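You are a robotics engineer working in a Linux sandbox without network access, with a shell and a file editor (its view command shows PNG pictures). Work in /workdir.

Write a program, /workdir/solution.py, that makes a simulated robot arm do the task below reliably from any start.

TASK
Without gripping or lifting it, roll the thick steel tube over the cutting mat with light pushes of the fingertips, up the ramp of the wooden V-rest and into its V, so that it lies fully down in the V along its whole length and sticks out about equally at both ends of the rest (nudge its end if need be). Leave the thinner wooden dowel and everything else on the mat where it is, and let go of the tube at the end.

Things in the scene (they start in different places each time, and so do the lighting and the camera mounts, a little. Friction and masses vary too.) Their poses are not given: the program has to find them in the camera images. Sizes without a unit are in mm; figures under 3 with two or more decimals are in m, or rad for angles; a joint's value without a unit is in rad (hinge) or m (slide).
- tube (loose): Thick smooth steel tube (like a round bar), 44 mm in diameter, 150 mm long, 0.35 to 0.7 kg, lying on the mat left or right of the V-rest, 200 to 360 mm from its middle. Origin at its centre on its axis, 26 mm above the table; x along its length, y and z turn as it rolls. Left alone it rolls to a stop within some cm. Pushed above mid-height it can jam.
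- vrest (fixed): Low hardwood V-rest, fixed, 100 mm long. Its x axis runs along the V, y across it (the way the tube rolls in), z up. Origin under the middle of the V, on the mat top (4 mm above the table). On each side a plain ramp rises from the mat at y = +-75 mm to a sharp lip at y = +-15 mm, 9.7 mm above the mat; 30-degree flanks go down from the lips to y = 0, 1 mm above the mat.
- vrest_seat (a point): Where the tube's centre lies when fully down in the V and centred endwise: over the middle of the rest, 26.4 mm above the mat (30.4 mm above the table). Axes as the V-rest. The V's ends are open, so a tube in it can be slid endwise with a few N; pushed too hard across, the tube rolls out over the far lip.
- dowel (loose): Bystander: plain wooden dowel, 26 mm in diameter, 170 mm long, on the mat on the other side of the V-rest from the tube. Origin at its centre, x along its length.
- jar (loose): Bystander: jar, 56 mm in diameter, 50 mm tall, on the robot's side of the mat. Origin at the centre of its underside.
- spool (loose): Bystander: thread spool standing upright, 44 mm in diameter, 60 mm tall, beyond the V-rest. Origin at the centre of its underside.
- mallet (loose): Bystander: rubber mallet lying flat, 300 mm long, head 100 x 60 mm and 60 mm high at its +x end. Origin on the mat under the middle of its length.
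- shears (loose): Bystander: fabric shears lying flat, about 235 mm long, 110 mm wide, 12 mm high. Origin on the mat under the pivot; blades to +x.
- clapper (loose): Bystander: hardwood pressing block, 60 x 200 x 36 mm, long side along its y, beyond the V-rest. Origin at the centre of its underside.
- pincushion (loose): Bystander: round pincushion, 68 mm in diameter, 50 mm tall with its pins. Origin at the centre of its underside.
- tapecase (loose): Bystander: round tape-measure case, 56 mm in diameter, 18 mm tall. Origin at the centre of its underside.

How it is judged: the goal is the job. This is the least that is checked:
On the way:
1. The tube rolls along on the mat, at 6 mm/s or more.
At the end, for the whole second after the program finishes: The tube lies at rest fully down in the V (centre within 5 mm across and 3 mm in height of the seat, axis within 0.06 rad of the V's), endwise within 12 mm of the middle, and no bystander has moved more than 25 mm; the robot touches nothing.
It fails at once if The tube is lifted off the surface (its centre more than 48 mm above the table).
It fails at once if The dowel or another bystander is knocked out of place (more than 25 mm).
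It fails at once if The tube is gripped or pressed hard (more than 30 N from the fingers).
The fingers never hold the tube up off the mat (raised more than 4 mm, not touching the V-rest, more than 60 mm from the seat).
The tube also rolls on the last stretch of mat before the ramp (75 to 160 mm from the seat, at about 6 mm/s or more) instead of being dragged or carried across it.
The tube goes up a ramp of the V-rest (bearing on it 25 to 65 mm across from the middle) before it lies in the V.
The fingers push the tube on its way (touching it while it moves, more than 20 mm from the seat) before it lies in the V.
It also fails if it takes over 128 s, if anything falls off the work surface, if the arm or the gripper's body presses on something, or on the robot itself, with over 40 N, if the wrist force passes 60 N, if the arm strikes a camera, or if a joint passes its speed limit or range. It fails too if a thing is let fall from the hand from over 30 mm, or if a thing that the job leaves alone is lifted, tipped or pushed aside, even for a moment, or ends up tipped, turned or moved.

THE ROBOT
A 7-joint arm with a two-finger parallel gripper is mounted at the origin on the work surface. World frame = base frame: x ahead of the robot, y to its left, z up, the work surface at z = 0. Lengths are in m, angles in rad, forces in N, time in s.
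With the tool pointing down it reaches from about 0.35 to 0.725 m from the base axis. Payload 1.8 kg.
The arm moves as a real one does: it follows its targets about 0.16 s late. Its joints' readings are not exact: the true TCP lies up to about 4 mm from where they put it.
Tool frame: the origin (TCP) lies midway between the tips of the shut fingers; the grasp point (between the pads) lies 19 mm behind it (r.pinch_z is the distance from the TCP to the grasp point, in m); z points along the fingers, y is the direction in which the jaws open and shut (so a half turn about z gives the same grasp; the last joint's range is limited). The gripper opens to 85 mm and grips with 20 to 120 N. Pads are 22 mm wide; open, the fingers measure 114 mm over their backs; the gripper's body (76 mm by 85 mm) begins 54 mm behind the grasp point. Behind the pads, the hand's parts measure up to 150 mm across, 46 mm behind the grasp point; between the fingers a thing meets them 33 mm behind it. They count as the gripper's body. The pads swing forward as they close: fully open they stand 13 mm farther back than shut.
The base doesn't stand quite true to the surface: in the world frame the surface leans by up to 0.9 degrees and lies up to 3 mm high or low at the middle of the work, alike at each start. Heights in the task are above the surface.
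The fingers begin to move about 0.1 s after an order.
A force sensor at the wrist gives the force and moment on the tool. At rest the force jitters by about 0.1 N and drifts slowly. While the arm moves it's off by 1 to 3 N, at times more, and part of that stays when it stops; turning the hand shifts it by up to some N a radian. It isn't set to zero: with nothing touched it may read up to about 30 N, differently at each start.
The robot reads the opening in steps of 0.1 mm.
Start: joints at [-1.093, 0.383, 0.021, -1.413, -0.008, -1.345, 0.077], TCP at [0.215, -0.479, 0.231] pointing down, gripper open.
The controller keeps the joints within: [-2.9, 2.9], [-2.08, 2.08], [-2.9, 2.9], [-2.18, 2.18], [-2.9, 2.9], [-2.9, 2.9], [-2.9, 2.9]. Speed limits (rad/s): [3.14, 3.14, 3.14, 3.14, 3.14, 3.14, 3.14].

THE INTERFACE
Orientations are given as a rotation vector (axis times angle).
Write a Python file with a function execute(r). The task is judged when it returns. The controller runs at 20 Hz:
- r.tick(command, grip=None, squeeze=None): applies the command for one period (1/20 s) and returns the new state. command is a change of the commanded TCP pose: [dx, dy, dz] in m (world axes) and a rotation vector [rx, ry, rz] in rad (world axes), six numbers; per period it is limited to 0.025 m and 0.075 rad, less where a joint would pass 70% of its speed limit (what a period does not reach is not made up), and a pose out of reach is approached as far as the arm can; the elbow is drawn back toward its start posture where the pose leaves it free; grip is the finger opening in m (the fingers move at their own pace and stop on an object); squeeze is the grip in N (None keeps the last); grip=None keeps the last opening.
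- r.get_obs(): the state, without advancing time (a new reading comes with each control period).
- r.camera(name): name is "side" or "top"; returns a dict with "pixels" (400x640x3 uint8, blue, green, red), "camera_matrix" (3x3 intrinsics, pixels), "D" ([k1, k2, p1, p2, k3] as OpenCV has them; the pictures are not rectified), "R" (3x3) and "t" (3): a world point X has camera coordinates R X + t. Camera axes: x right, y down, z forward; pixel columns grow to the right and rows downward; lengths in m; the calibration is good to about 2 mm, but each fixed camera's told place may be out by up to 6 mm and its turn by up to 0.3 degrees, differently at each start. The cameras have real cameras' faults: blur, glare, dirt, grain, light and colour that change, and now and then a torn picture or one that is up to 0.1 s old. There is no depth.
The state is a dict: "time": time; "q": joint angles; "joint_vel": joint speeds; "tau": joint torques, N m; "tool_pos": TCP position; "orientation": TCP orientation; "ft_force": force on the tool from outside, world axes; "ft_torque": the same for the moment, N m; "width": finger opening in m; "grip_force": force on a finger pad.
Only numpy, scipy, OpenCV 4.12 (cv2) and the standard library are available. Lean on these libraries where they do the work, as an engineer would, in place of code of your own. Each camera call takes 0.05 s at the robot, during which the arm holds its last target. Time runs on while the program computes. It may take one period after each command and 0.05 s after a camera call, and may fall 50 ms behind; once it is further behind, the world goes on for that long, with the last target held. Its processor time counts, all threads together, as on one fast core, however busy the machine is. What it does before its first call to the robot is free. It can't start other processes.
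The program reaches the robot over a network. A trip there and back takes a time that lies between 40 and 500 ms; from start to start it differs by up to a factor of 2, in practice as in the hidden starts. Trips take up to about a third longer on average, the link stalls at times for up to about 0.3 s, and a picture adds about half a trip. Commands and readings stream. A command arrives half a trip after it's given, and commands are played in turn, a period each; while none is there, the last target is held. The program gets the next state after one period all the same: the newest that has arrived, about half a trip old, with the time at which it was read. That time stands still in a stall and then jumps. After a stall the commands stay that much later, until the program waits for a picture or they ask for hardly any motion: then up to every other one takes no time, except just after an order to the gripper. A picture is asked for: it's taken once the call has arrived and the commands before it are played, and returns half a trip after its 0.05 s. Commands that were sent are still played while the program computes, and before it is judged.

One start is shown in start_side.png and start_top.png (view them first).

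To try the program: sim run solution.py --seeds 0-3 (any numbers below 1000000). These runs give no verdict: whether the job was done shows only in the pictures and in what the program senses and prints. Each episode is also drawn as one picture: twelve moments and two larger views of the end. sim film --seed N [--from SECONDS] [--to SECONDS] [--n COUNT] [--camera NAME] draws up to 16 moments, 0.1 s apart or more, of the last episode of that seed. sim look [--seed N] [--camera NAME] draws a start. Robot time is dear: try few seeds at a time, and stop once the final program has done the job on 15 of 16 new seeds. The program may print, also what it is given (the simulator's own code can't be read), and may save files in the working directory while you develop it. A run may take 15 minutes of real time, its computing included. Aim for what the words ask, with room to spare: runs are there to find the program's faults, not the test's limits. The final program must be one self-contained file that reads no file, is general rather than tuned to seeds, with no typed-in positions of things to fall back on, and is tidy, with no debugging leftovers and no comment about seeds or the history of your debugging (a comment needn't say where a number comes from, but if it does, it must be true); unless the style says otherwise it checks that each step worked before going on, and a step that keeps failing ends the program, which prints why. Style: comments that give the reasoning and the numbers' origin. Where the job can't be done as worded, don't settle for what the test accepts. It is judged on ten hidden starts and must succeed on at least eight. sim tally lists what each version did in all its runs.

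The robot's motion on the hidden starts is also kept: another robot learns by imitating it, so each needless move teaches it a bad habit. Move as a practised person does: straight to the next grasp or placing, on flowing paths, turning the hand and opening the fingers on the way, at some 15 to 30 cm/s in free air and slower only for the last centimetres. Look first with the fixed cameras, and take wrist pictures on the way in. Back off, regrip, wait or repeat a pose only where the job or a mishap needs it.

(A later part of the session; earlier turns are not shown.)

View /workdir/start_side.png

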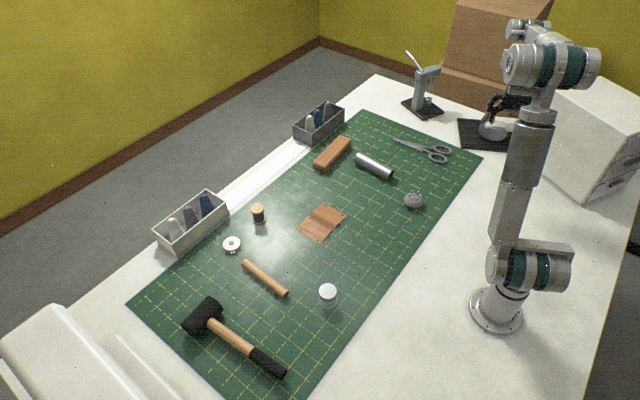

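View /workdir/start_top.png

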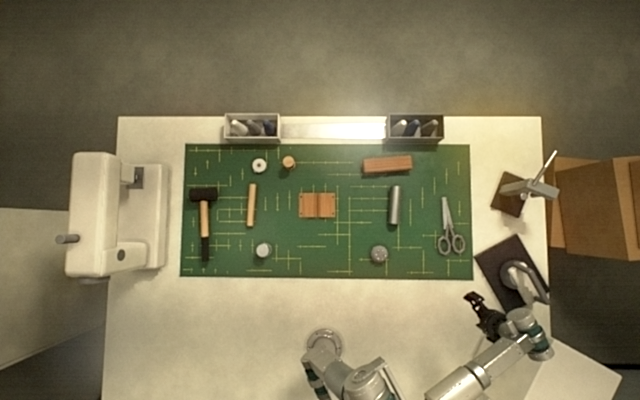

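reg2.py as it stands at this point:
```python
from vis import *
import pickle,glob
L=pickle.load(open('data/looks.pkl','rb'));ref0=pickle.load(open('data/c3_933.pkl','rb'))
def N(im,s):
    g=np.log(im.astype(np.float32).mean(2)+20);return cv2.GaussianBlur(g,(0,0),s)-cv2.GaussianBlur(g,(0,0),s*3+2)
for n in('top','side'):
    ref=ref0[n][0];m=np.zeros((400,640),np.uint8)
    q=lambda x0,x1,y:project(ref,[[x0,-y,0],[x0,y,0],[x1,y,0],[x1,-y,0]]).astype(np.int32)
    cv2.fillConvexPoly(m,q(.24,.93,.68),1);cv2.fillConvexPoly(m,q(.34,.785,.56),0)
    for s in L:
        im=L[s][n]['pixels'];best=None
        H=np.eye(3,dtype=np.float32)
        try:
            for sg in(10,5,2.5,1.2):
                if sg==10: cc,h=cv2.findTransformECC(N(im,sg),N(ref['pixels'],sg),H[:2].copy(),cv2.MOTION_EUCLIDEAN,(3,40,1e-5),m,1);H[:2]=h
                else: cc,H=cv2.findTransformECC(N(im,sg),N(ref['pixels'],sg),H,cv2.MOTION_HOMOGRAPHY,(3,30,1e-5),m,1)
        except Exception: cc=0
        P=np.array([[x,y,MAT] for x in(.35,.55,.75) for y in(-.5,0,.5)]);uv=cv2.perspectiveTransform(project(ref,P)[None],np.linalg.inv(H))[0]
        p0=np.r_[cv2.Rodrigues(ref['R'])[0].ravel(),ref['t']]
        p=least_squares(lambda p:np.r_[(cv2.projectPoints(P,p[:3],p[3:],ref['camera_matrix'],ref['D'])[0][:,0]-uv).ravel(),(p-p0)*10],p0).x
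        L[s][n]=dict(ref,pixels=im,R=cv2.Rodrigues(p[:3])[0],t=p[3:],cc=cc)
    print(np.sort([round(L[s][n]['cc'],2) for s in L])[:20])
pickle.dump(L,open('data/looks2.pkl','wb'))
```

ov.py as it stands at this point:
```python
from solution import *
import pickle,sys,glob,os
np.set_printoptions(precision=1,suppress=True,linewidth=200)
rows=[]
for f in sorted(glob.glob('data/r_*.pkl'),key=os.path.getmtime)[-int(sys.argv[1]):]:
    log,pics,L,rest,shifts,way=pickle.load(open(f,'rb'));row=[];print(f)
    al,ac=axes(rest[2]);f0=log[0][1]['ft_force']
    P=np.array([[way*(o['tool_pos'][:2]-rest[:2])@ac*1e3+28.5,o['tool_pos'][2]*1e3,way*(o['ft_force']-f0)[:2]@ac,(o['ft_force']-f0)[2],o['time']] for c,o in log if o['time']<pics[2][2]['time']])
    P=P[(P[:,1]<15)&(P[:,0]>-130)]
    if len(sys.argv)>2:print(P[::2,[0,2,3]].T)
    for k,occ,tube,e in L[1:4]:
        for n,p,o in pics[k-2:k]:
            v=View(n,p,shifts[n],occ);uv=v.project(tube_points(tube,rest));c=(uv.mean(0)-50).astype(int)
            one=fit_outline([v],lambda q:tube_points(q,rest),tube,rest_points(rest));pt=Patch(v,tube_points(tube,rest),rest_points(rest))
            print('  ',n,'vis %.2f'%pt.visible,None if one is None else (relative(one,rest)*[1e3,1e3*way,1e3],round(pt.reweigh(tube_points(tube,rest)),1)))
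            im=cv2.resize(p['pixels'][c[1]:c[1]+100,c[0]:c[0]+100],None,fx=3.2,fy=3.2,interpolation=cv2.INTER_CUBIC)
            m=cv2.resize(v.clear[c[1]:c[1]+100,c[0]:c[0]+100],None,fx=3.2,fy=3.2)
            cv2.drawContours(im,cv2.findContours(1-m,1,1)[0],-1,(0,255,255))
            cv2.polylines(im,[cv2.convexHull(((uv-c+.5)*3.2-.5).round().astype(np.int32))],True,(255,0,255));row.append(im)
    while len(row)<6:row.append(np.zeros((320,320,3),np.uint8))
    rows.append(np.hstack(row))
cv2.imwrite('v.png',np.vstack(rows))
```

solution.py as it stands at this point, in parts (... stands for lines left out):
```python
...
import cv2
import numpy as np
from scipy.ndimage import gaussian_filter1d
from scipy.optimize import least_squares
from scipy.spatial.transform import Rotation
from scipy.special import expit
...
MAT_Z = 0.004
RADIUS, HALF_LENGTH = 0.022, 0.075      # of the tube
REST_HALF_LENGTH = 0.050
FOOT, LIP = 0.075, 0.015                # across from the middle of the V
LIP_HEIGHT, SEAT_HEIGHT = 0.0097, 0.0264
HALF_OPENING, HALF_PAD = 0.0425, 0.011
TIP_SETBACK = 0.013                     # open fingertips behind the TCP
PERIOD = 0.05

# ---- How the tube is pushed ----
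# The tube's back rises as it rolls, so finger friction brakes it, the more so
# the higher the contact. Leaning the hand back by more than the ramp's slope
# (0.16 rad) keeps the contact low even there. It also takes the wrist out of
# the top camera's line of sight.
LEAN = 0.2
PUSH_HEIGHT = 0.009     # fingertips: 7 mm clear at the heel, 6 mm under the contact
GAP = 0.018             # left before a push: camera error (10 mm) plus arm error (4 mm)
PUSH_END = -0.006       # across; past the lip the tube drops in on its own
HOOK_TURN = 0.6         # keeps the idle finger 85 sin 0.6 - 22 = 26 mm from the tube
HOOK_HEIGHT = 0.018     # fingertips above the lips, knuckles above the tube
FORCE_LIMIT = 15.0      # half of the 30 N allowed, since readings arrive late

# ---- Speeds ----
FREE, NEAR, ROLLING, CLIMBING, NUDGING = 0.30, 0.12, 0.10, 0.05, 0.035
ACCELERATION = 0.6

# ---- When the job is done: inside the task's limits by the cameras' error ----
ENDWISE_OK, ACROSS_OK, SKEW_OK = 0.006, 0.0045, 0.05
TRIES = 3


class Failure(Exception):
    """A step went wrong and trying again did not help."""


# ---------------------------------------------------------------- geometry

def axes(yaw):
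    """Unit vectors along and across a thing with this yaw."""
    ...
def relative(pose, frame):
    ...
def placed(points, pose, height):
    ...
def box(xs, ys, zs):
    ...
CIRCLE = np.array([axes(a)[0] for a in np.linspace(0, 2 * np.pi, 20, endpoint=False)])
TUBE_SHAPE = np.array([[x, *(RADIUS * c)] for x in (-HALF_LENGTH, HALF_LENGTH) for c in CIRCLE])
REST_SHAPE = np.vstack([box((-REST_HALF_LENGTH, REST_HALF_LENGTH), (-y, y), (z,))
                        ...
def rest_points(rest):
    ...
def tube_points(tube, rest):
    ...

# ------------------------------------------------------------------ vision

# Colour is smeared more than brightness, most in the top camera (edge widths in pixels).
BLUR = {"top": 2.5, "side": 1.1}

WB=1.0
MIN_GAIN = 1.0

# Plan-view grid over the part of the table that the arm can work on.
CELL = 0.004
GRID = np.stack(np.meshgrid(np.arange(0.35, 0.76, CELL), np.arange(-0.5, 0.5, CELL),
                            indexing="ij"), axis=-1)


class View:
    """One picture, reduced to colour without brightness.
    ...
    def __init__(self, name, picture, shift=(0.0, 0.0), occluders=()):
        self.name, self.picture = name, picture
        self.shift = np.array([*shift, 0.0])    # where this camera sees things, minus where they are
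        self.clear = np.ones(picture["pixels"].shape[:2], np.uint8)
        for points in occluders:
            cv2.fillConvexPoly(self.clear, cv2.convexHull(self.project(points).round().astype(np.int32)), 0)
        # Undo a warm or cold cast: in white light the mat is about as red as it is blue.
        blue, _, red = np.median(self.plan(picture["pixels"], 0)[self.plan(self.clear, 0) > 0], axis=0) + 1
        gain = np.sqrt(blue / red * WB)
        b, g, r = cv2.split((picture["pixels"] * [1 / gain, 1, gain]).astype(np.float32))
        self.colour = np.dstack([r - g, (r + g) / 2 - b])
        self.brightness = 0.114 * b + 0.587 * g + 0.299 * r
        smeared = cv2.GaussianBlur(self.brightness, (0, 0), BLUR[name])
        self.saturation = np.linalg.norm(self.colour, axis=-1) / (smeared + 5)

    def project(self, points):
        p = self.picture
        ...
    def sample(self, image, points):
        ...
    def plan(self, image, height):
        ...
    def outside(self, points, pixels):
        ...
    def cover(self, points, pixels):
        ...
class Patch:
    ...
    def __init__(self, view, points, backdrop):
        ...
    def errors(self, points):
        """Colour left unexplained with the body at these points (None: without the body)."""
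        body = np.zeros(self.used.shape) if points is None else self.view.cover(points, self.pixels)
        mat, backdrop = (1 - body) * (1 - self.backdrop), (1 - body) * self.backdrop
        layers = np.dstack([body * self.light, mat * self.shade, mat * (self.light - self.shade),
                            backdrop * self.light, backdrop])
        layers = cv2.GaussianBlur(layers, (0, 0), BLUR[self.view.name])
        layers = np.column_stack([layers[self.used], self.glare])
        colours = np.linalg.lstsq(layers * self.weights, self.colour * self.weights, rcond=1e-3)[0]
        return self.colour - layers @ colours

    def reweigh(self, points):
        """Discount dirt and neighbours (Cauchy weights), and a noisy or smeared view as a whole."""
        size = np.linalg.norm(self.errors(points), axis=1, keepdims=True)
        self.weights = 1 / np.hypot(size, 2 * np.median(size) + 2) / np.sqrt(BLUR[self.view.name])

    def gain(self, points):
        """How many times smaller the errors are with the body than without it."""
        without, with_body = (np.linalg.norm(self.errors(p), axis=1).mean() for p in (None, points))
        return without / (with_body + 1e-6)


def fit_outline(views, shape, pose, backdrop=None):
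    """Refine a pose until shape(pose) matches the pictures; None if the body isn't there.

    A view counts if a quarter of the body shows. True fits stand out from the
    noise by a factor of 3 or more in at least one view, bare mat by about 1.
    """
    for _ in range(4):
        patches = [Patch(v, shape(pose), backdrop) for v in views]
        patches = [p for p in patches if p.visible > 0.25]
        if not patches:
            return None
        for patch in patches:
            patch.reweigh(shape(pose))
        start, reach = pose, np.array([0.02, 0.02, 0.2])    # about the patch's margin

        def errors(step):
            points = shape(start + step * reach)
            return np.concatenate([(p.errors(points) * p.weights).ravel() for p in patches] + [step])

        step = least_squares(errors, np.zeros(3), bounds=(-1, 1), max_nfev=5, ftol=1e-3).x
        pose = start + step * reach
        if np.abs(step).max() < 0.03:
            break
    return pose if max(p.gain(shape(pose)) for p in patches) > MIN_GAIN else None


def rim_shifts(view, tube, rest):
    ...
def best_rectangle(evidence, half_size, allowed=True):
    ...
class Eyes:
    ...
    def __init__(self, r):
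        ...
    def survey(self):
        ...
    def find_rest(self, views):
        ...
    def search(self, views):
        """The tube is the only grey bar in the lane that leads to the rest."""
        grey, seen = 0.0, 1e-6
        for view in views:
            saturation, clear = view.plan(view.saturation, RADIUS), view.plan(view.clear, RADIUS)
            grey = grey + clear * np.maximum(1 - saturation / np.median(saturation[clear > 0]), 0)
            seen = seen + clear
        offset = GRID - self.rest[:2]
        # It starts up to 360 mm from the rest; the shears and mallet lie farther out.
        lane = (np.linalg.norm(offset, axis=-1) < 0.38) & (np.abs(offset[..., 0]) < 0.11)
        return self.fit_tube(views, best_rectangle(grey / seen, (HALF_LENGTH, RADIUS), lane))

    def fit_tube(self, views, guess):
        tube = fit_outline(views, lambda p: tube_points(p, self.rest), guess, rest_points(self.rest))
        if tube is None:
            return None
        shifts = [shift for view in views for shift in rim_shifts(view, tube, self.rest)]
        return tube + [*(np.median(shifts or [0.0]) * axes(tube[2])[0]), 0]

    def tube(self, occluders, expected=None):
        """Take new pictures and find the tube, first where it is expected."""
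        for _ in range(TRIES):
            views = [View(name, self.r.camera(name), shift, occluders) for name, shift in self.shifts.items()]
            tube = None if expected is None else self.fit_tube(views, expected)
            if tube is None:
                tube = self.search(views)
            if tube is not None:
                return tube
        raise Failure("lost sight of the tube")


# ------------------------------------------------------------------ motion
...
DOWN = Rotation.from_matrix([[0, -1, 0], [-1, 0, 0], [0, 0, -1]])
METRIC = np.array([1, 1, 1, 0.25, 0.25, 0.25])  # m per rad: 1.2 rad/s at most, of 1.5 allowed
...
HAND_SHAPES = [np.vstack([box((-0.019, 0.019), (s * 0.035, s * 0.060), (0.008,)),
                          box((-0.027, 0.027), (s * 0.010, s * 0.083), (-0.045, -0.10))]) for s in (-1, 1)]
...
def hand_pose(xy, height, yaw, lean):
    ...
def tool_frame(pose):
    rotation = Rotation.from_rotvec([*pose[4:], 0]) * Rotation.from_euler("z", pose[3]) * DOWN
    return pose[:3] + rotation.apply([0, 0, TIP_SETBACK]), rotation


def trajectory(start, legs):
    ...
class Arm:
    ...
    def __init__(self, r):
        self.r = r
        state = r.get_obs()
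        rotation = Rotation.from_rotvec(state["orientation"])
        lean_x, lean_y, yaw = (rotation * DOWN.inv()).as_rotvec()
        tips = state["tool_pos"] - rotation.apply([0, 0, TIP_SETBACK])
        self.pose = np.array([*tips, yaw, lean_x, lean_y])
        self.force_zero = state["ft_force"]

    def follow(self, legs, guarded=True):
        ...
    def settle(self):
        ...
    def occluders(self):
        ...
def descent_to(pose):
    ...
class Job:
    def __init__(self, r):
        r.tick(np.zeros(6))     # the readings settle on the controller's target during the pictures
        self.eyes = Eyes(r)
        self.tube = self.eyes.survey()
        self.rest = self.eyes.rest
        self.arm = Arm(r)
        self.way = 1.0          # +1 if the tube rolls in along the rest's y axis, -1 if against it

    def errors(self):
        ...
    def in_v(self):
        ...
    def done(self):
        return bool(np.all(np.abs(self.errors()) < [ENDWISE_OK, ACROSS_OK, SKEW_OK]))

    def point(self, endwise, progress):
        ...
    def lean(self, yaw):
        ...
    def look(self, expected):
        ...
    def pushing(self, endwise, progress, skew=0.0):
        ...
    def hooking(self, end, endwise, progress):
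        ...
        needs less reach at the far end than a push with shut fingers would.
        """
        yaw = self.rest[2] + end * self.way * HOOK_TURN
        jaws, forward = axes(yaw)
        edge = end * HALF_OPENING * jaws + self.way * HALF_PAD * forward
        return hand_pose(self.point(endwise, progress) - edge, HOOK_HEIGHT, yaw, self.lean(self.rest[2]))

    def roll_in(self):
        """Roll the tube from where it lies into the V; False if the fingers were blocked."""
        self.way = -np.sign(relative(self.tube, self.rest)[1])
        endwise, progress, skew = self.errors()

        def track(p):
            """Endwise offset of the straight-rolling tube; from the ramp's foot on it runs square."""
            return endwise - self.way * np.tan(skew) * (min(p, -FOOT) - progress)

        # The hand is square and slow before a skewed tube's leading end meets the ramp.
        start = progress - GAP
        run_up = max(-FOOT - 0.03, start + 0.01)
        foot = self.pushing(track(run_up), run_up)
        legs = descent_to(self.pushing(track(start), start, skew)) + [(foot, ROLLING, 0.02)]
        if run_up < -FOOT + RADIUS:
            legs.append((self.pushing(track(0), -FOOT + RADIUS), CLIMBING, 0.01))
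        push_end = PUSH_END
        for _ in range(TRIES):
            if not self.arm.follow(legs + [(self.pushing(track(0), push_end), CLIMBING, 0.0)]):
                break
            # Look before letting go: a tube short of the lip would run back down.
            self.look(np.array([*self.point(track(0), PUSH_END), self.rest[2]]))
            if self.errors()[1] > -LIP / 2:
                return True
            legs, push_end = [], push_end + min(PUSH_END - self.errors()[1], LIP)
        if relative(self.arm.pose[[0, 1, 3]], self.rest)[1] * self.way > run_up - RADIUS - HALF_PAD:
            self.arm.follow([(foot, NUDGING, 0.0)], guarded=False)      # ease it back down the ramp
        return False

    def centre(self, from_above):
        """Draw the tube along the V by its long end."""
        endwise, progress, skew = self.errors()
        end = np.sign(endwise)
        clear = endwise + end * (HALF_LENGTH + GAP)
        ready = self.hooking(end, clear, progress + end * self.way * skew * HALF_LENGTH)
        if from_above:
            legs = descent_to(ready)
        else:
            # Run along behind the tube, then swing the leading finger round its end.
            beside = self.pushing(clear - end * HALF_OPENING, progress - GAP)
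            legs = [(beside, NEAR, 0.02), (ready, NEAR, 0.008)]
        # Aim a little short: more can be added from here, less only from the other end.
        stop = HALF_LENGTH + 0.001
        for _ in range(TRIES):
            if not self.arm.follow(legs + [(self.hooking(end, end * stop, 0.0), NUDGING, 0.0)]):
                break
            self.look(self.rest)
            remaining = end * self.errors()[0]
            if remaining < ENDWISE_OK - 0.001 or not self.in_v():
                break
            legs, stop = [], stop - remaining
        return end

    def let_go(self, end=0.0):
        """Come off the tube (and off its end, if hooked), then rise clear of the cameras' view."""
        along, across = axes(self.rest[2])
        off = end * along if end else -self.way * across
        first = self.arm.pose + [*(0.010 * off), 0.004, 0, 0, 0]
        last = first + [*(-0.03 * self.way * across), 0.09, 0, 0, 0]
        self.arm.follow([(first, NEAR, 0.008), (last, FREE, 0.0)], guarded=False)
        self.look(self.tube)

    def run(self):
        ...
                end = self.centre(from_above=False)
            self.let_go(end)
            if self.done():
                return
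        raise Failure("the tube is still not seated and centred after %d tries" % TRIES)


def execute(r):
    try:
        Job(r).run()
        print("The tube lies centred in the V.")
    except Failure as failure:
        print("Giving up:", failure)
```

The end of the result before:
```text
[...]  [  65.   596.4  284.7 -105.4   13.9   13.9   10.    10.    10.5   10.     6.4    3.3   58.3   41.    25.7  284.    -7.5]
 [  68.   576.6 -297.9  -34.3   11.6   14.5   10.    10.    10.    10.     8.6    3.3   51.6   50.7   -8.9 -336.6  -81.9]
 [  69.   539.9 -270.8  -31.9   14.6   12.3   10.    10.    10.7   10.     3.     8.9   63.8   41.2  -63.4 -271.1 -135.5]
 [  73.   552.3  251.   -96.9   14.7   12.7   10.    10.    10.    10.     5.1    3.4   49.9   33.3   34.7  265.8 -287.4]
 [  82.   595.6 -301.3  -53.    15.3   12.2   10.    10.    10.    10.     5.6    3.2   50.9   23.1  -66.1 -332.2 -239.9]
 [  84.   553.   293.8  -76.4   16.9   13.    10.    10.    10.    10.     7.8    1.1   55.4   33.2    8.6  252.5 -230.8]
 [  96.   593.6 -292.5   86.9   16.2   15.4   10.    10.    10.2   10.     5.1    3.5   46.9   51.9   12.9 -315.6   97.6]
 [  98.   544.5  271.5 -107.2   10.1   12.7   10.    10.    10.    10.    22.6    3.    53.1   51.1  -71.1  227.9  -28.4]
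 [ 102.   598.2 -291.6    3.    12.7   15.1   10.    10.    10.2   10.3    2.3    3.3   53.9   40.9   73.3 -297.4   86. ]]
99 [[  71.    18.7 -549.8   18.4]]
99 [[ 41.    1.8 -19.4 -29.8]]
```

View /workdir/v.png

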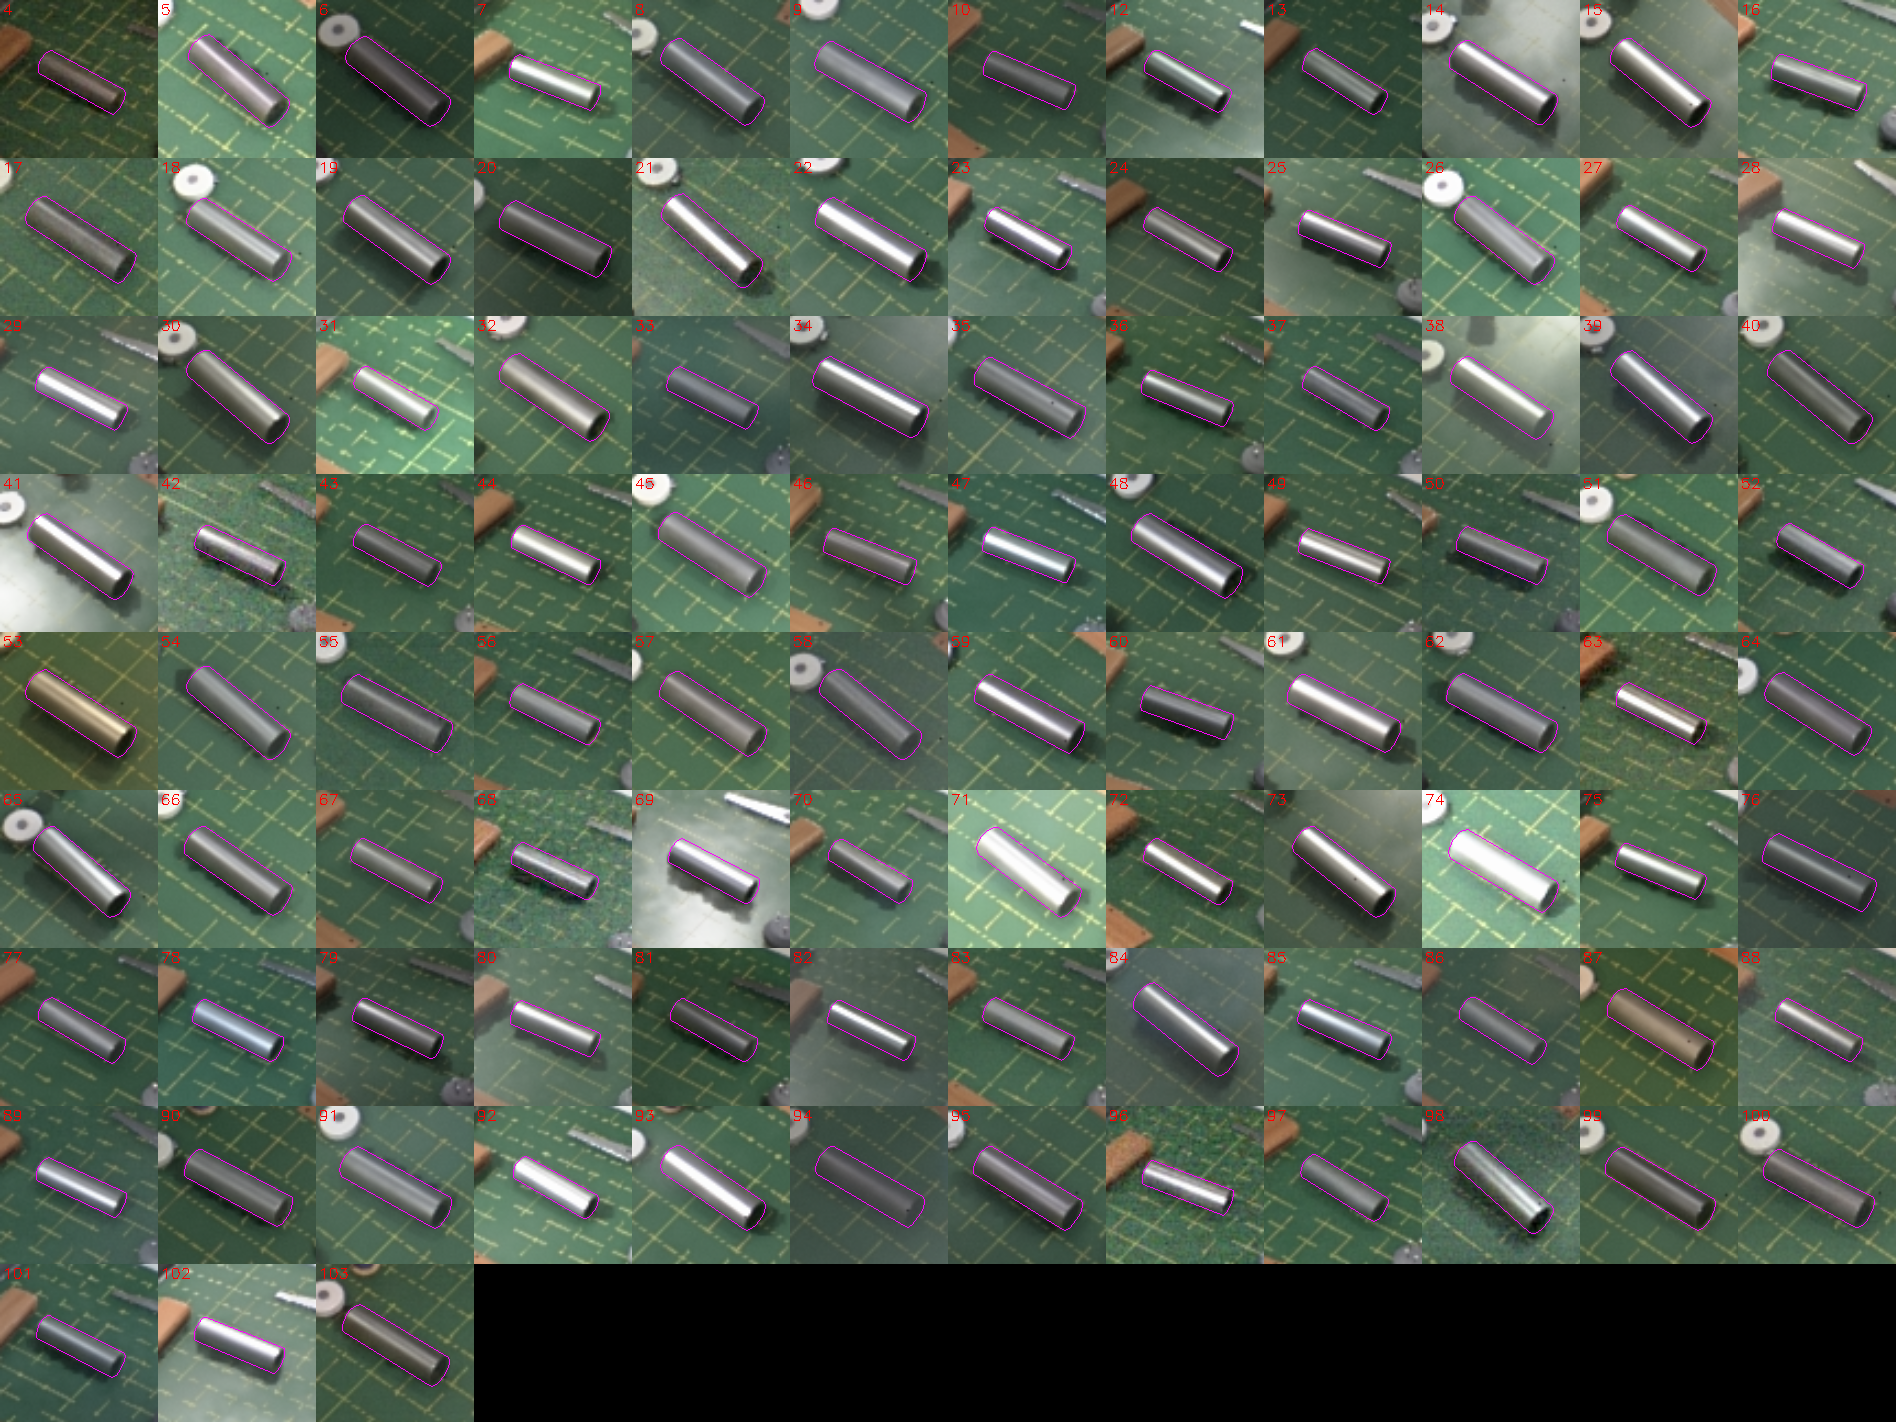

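```bash
cd /workdir; python3 - <<'E'
s=open('/workdir/solution.py').read()
def R(a,b):
    global s
    assert a in s,a
    s=s.replace(a,b,1)
def B(a,b,c):
    global s
    i=s.index(a);j=s.index(b,i) if b else len(s);s=s[:i]+c+s[j:]
R("WB=1.0\nMIN_GAIN = 1.0\n\n","");R(" * WB)",")")
B("    def gain(self","def fit_outline","\n");s=s.replace("\n\n\n\ndef fit_outline","\n\n\ndef fit_outline")
R(" (None: without the body).",".");R("np.zeros(self.used.shape) if points is None else self.view.cover","self.view.cover")
B('    """Refine a pose until','    for _ in range(4)','    """Refine a pose until shape(pose) matches the pictures; None if no view shows a quarter of it."""\n')
R("    return pose if max(p.gain(shape(pose)) for p in patches) > MIN_GAIN else None","    return pose")
R('''        self.saturation = np.linalg.norm(self.colour, axis=-1) / (smeared + 5)
''','''        saturation = np.linalg.norm(self.colour, axis=-1) / (smeared + 5)
        # 1 for pure grey, 0 for the mat and anything more colourful.
        self.greyness = np.maximum(1 - saturation / np.median(self.plan(saturation, 0)[on_mat]), 0)
''')
R('''        blue, _, red = np.median(self.plan(picture["pixels"], 0)[self.plan(self.clear, 0) > 0], axis=0) + 1
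''','''        on_mat = self.plan(self.clear, 0) > 0
        blue, _, red = np.median(self.plan(picture["pixels"], 0)[on_mat], axis=0) + 1
''')
B("        grey, seen = 0.0","        offset = GRID",'''        grey = sum(v.plan(v.greyness * v.clear, RADIUS) for v in views)
        seen = sum(v.plan(v.clear, RADIUS) for v in views) + 1e-6
''')
R('''        if tube is None:
            return None
        shifts =''','''        if tube is None:
            return None
        # Accept it only if what lies there is grey, which rules out mat, rest and dowel.
        core = placed(box(np.linspace(-0.06, 0.06, 25), (-0.008, 0, 0.008), (0,)), tube, RADIUS + 0.01)[None]
        grey = np.concatenate([v.sample(v.greyness, core)[v.sample(v.clear, core) > 0] for v in views])
        GG.append(grey.mean())
        if not grey.size or grey.mean() < 0.35:
            return None
        shifts =''')
R("class Failure","GG=[]\nclass Failure")
R("PERIOD = 0.05\n","START_TCP = np.array([0.215, -0.479, 0.231])\nPERIOD = 0.05\n")
R('''        tips = state["tool_pos"] - rotation''','''        # Commands count from the stated start; the first readings lie 5 mm off it.
        tips = START_TCP - rotation''')
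R("        r.tick(np.zeros(6))     # the readings settle on the controller's target during the pictures\n","")
B("# ---- When the job is done","TRIES",'''# ---- When the job is done: the task's limits (12 mm, 0.06 rad) less the cameras' error ----
ENDWISE_AIM, ENDWISE_OK, SKEW_OK = 0.005, 0.007, 0.05
''')
R('''        return bool(np.all(np.abs(self.errors()) < [ENDWISE_OK, ACROSS_OK, SKEW_OK]))''','''        """A free tube that lies square between the lips can only be at the bottom."""
        endwise, _, skew = self.errors()
        return self.in_v() and abs(endwise) < ENDWISE_OK and abs(skew) < SKEW_OK''')
B("    def roll_in","    def centre",'''    def roll_in(self):
        """Roll the tube into the V, or square it if it lies there askew; False if that failed."""
        push_end = 0.0 if self.in_v() else PUSH_END
        if not self.in_v():
            self.way = -np.sign(relative(self.tube, self.rest)[1])
        endwise, progress, skew = self.errors()

        def track(p):
            """Endwise offset of the straight-rolling tube; from the ramp's foot on it runs square."""
            return endwise - self.way * np.tan(skew) * (min(p, -FOOT) - min(progress, -FOOT))

        # The hand is square and slowing before a skewed tube's leading end meets
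        # the ramp, starts to rise where the fingers meet it, and eases over the lip.
        start, run_up = progress - GAP, -FOOT - 0.03
        stages = ((run_up, ROLLING, 0.02), (-FOOT + RADIUS, CLIMBING, 0.01), (-LIP - 0.005, CLIMBING, 0.005))
        legs = descent_to(self.pushing(track(start), start, skew))
        legs += [(self.pushing(track(p), p), speed, corner) for p, speed, corner in stages if p > start + 0.005]
        for _ in range(TRIES):
            if not self.arm.follow(legs + [(self.pushing(track(0), push_end), NUDGING, 0.0)]):
                break
            # Look before letting go: a tube short of the lip would run back down.
            self.look(np.array([*self.point(track(0), PUSH_END), self.rest[2]]))
            if self.errors()[1] > -LIP / 2:
                return self.in_v()
            legs, push_end = [], push_end + min(PUSH_END - self.errors()[1], LIP)
        if self.way * relative(self.arm.pose[[0, 1, 3]], self.rest)[1] > run_up:
            # Ease it back down the ramp, so that it does not run off into the bystanders.
            back = [(self.pushing(track(p), p), NUDGING, 0.01) for p in (-FOOT + RADIUS, run_up)]
            self.arm.follow(back[int(self.way * relative(self.arm.pose[[0, 1, 3]], self.rest)[1] < -FOOT):], guarded=False)
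        return False

''')
R("remaining < ENDWISE_OK - 0.001","remaining < ENDWISE_AIM")
B("    def let_go","def execute",'''    def let_go(self, end):
        """Come off the tube (off its end, if hooked), rise, and stand where both cameras see it."""
        along, across = axes(self.rest[2])
        off = end * along if end else -self.way * across
        free = self.arm.pose + [*(0.010 * off), 0.004, 0, 0, 0]
        # The side camera looks from the robot's left, so the hand goes to the right.
        aside = hand_pose(self.rest[:2] + [-0.02, -0.12], 0.13, free[3], (0, 0))
        self.arm.follow([(free, NEAR, 0.008), (free + [0, 0, 0.08, 0, 0, 0], FREE, 0.045), (aside, FREE, 0.0)],
                        guarded=False)
        self.look(self.tube)

    def run(self):
        for _ in range(TRIES):
            end = 0.0
            if self.in_v() and abs(self.errors()[0]) > ENDWISE_AIM:
                end = self.centre(from_above=True)
            elif self.roll_in() and abs(self.errors()[0]) > ENDWISE_AIM:
                end = self.centre(from_above=False)
            self.let_go(end)
            if self.done():
                return
        raise Failure("the tube is still not seated and centred after %d tries" % TRIES)


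''')
open('/workdir/solution.py','w').write(s)
E
cat > j2.py <<'E'
import solution as S,pickle,numpy as np
from solution import *
np.set_printoptions(precision=2,suppress=True,linewidth=160)
L=pickle.load(open('data/looks2.pkl','rb'));o=[]
for s,c in L.items():
    if s==11:continue
    class R:
        def camera(s,n): return c[n]
    e=Eyes(R());t=e.survey();row=[GG[-1]];V=[View(n,c[n],e.shifts[n]) for n in c]
    e.fit_tube(V[:1],t);row.append(GG[-1])
    for g in(e.rest,e.rest+[0,.13,0]):
        e.fit_tube(V,g);row.append(GG[-1]);e.fit_tube(V[:1],g);row.append(GG[-1])
    o.append(row)
print(np.percentile(o,[0,3,10,50,90,97,100],axis=0))
E
python3 j2.py
sed -i "s/round(pt.reweigh(tube_points(tube,rest)),1)/np.round(rim_shifts(v,tube,rest),4)*1e3/" ov.py
cat solution.py wrap.py > t.py; for s in 70 11 97 98; do sim run t.py --seeds $s; done; python3 ov.py 4 f
```

View /workdir/v.png

```text
[[0.58 0.24 0.01 0.   0.   0.  ]
 [0.64 0.56 0.01 0.01 0.   0.  ]
 [0.71 0.63 0.01 0.01 0.   0.  ]
 [0.8  0.78 0.02 0.02 0.02 0.01]
 [0.87 0.88 0.07 0.04 0.24 0.15]
 [0.88 0.92 0.11 0.08 0.35 0.19]
 [0.91 0.94 0.16 0.13 0.38 0.3 ]]
seed 70: ran (17.99 s, 0.54 s of it while the program computed)
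  peaks (forces smoothed over 0.04 s; joint_speed as a share of its limit): {'wrist_N': 3.63, 'joint_speed': 0.38}
  printed:
    rest [0.565 0.025 0.188] tube [ 0.588 -0.295 -0.135] skew -0.32 pred 44 shift [-2.6  2.3]
    Tube endwise 36.9 mm, across -1.8 mm, skew -0.029 rad.
       t 9.4667
    Tube endwise 3.1 mm, across -0.7 mm, skew -0.030 rad.
       t 13.9417
    Tube endwise 4.3 mm, across -0.1 mm, skew -0.012 rad.
       t 16.5583
    The tube lies centred in the V.
    cmd-read [-1.  -0.4 -0.3]
seed 70 drawn, picture: /workdir/pics/film_14_70.png
1 run
seed 11: ran (19.3 s, 0.57 s of it while the program computed)
  peaks (forces smoothed over 0.04 s; joint_speed as a share of its limit): {'wrist_N': 2.67, 'joint_speed': 0.42}
  printed:
    rest [ 0.55 -0.   -0.18] tube [ 0.548  0.305 -0.093] skew 0.09 pred -37 shift [-4.7  2.1]
    Tube endwise -38.6 mm, across 2.2 mm, skew 0.069 rad.
       t 10.5667
    Tube endwise -1.9 mm, across 1.9 mm, skew 0.073 rad.
       t 15.075
    Tube endwise -1.0 mm, across 0.1 mm, skew -0.025 rad.
       t 17.8583
    The tube lies centred in the V.
    cmd-read [-0.4 -0.3 -0.3]
seed 11 drawn, picture: /workdir/pics/film_15_11.png
1 run
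seed 97: ran (17.07 s, 0.54 s of it while the program computed)
  peaks (forces smoothed over 0.04 s; joint_speed as a share of its limit): {'wrist_N': 3.31, 'joint_speed': 0.39}
  printed:
    rest [ 0.583 -0.005  0.184] tube [ 0.563 -0.27  -0.122] skew -0.31 pred -11 shift [-2.1 -2.3]
    Tube endwise -19.1 mm, across -0.7 mm, skew -0.007 rad.
       t 8.9417
    Tube endwise 2.8 mm, across -0.9 mm, skew -0.003 rad.
       t 13.0333
    Tube endwise 2.3 mm, across -0.6 mm, skew -0.011 rad.
       t 15.6167
    The tube lies centred in the V.
    cmd-read [-0.4 -0.5 -0.3]
seed 97 drawn, picture: /workdir/pics/film_16_97.png
1 run
seed 98: ran (19.64 s, 0.48 s of it while the program computed)
  peaks (forces smoothed over 0.04 s; joint_speed as a share of its limit): {'wrist_N': 4.25, 'joint_speed': 0.35}
  printed:
    rest [ 0.595  0.034 -0.077] tube [ 0.542  0.268 -0.103] skew -0.03 pred -75 shift [ 1.6 -0.1]
    Tube endwise -72.7 mm, across -4.3 mm, skew 0.011 rad.
       t 9.8417
    Tube endwise -2.8 mm, across -2.2 mm, skew -0.042 rad.
       t 15.375
    Tube endwise -2.9 mm, across 0.2 mm, skew -0.012 rad.
       t 18.1917
    The tube lies centred in the V.
    cmd-read [-0.4 -0.5 -0.3]
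seed 98 drawn, picture: /workdir/pics/film_17_98.png
1 run
data/r_565_025.pkl
[[-129.4 -123.9 -123.9 -108.1 -100.6  -94.7  -88.2  -86.   -84.   -78.7  -70.3  -67.9  -66.2  -59.5  -50.8  -44.   -40.5  -37.   -32.2  -25.4  -22.1]
 [  -0.9   -0.4   -0.4   -0.5   -0.3   -0.1   -0.3   -0.8   -0.9   -1.7   -0.3   -1.6   -3.7   -2.6   -1.3   -1.3   -2.6   -2.7   -2.8   -2.2   -2.2]
 [   0.3    0.6    0.6    1.3    0.3    0.8    0.8    0.5    0.3    1.2    0.3    1.     0.3    0.9    0.4    1.2    1.3    0.9    0.7    0.8    1.1]]
   top vis 0.63 (array([36.4, -3.3,  1.5]), array([-1.]))
   side vis 0.77 (array([ 40.6,  -1.7, -34.8]), array([], dtype=float64))
   top vis 0.64 (array([ 2.7, -1.9, -3.1]), array([], dtype=float64))
   side vis 0.86 (array([  8.3,  -0.9, -34. ]), array([-0.]))
   top vis 1.00 (array([4. , 1.4, 4.1]), array([ 5., -1.]))
   side vis 1.00 (array([  5.6,  -0.4, -13.5]), array([ 1., -1.]))
data/r_550_000.pkl
[[-125.4 -116.9 -108.3 -100.4  -94.2  -88.7  -83.6  -79.3  -77.8  -73.8  -65.4  -59.9  -54.7  -48.7  -43.7  -38.1  -34.4  -28.8  -23.9  -19.4  -14.9]
 [  -0.2   -0.6    0.1    0.4   -0.8    0.4   -0.2    0.5   -1.9   -2.9   -1.    -1.2   -1.8   -1.8   -1.7   -1.5   -1.1   -1.3   -1.6   -1.5   -0. ]
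 [   0.3    0.4    0.9    0.3    0.6    0.4    0.3    0.5    0.2    0.9    0.4    1.1    0.7    1.2    0.5    0.7    0.8    0.6    0.5    0.1   -0.1]]
   top vis 0.76 (array([-22.2,   1.1,  66.8]), array([ 0., -5.]))
   side vis 0.17 None
   top vis 0.75 (array([ 1.9,  1.6, 73.2]), array([0.]))
   side vis 0.00 None
   top vis 1.00 (array([ 5.9,  0.5, 15.1]), array([ 0., -2.]))
   side vis 1.00 (array([  3.9,   0.3, -27.8]), array([ 5., -0.]))
data/r_583_005.pkl
[[-124.9 -115.2 -106.  -100.   -94.3  -88.8  -85.3  -79.3  -75.7  -75.3  -74.5  -70.8  -59.2  -50.8  -45.9  -41.5  -33.9  -29.4  -24.7  -20.9  -17.9]
 [   0.4   -0.5   -0.3   -0.7    0.5   -0.3    0.3   -0.1   -0.7   -2.    -1.1   -3.8   -0.7   -0.9   -2.5   -1.8   -1.1   -1.4   -1.4   -2.1   -1.9]
 [  -1.5   -0.2    0.3   -0.1   -0.1    0.1   -0.2   -0.8   -0.1    0.7    0.5    0.9   -0.1    0.7    0.8    0.6    0.7    0.2    0.2    0.3    0.9]]
   top vis 0.71 (array([-18.6,  -0.6,  -4.1]), array([ 1., -1.]))
   side vis 0.79 (array([-15.8,  -0.6,  -5.5]), array([], dtype=float64))
   top vis 0.75 (array([ 4.6, -6.5, -7.9]), array([-1.]))
   side vis 0.87 (array([ 4.9, -0.9, -2.6]), array([1.]))
   top vis 1.00 (array([  2. ,  -1. , -13.1]), array([ 1., -1.]))
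   side vis 1.00 (array([  5.2,  -0.6, -11. ]), array([ 2., -1.]))
data/r_595_034.pkl
[[-128.1 -119.4 -110.9 -102.6  -96.   -89.3  -83.9  -79.4  -76.8  -75.2  -69.8  -61.9  -54.2  -49.3  -46.1  -41.2  -35.8  -28.9  -24.6  -19.9]
 [  -0.8    0.8   -0.3    0.2    0.6   -0.1    0.1    0.1   -1.3   -3.4   -2.4   -1.5   -0.9   -2.1   -1.9   -2.3   -1.7   -1.8   -1.9   -1.4]
 [   0.8   -0.6    0.5    0.8    0.5    0.3    0.    -0.1    1.1    0.9    0.8    0.9    0.3    0.5    0.6    1.1    0.4    0.3    0.4    0.2]]
   top vis 0.61 (array([-74.8,  -3.1,  29.4]), array([0.]))
   side vis 0.10 None
   top vis 0.65 (array([ -2. ,  -2.3, -46. ]), array([0.]))
   side vis 0.00 None
   top vis 1.00 (array([ -2.3,  -0.5, -42.8]), array([ 1., -1.]))
   side vis 1.00 (array([-0.3,  0.3, -7.9]), array([ 1., -2.]))
```

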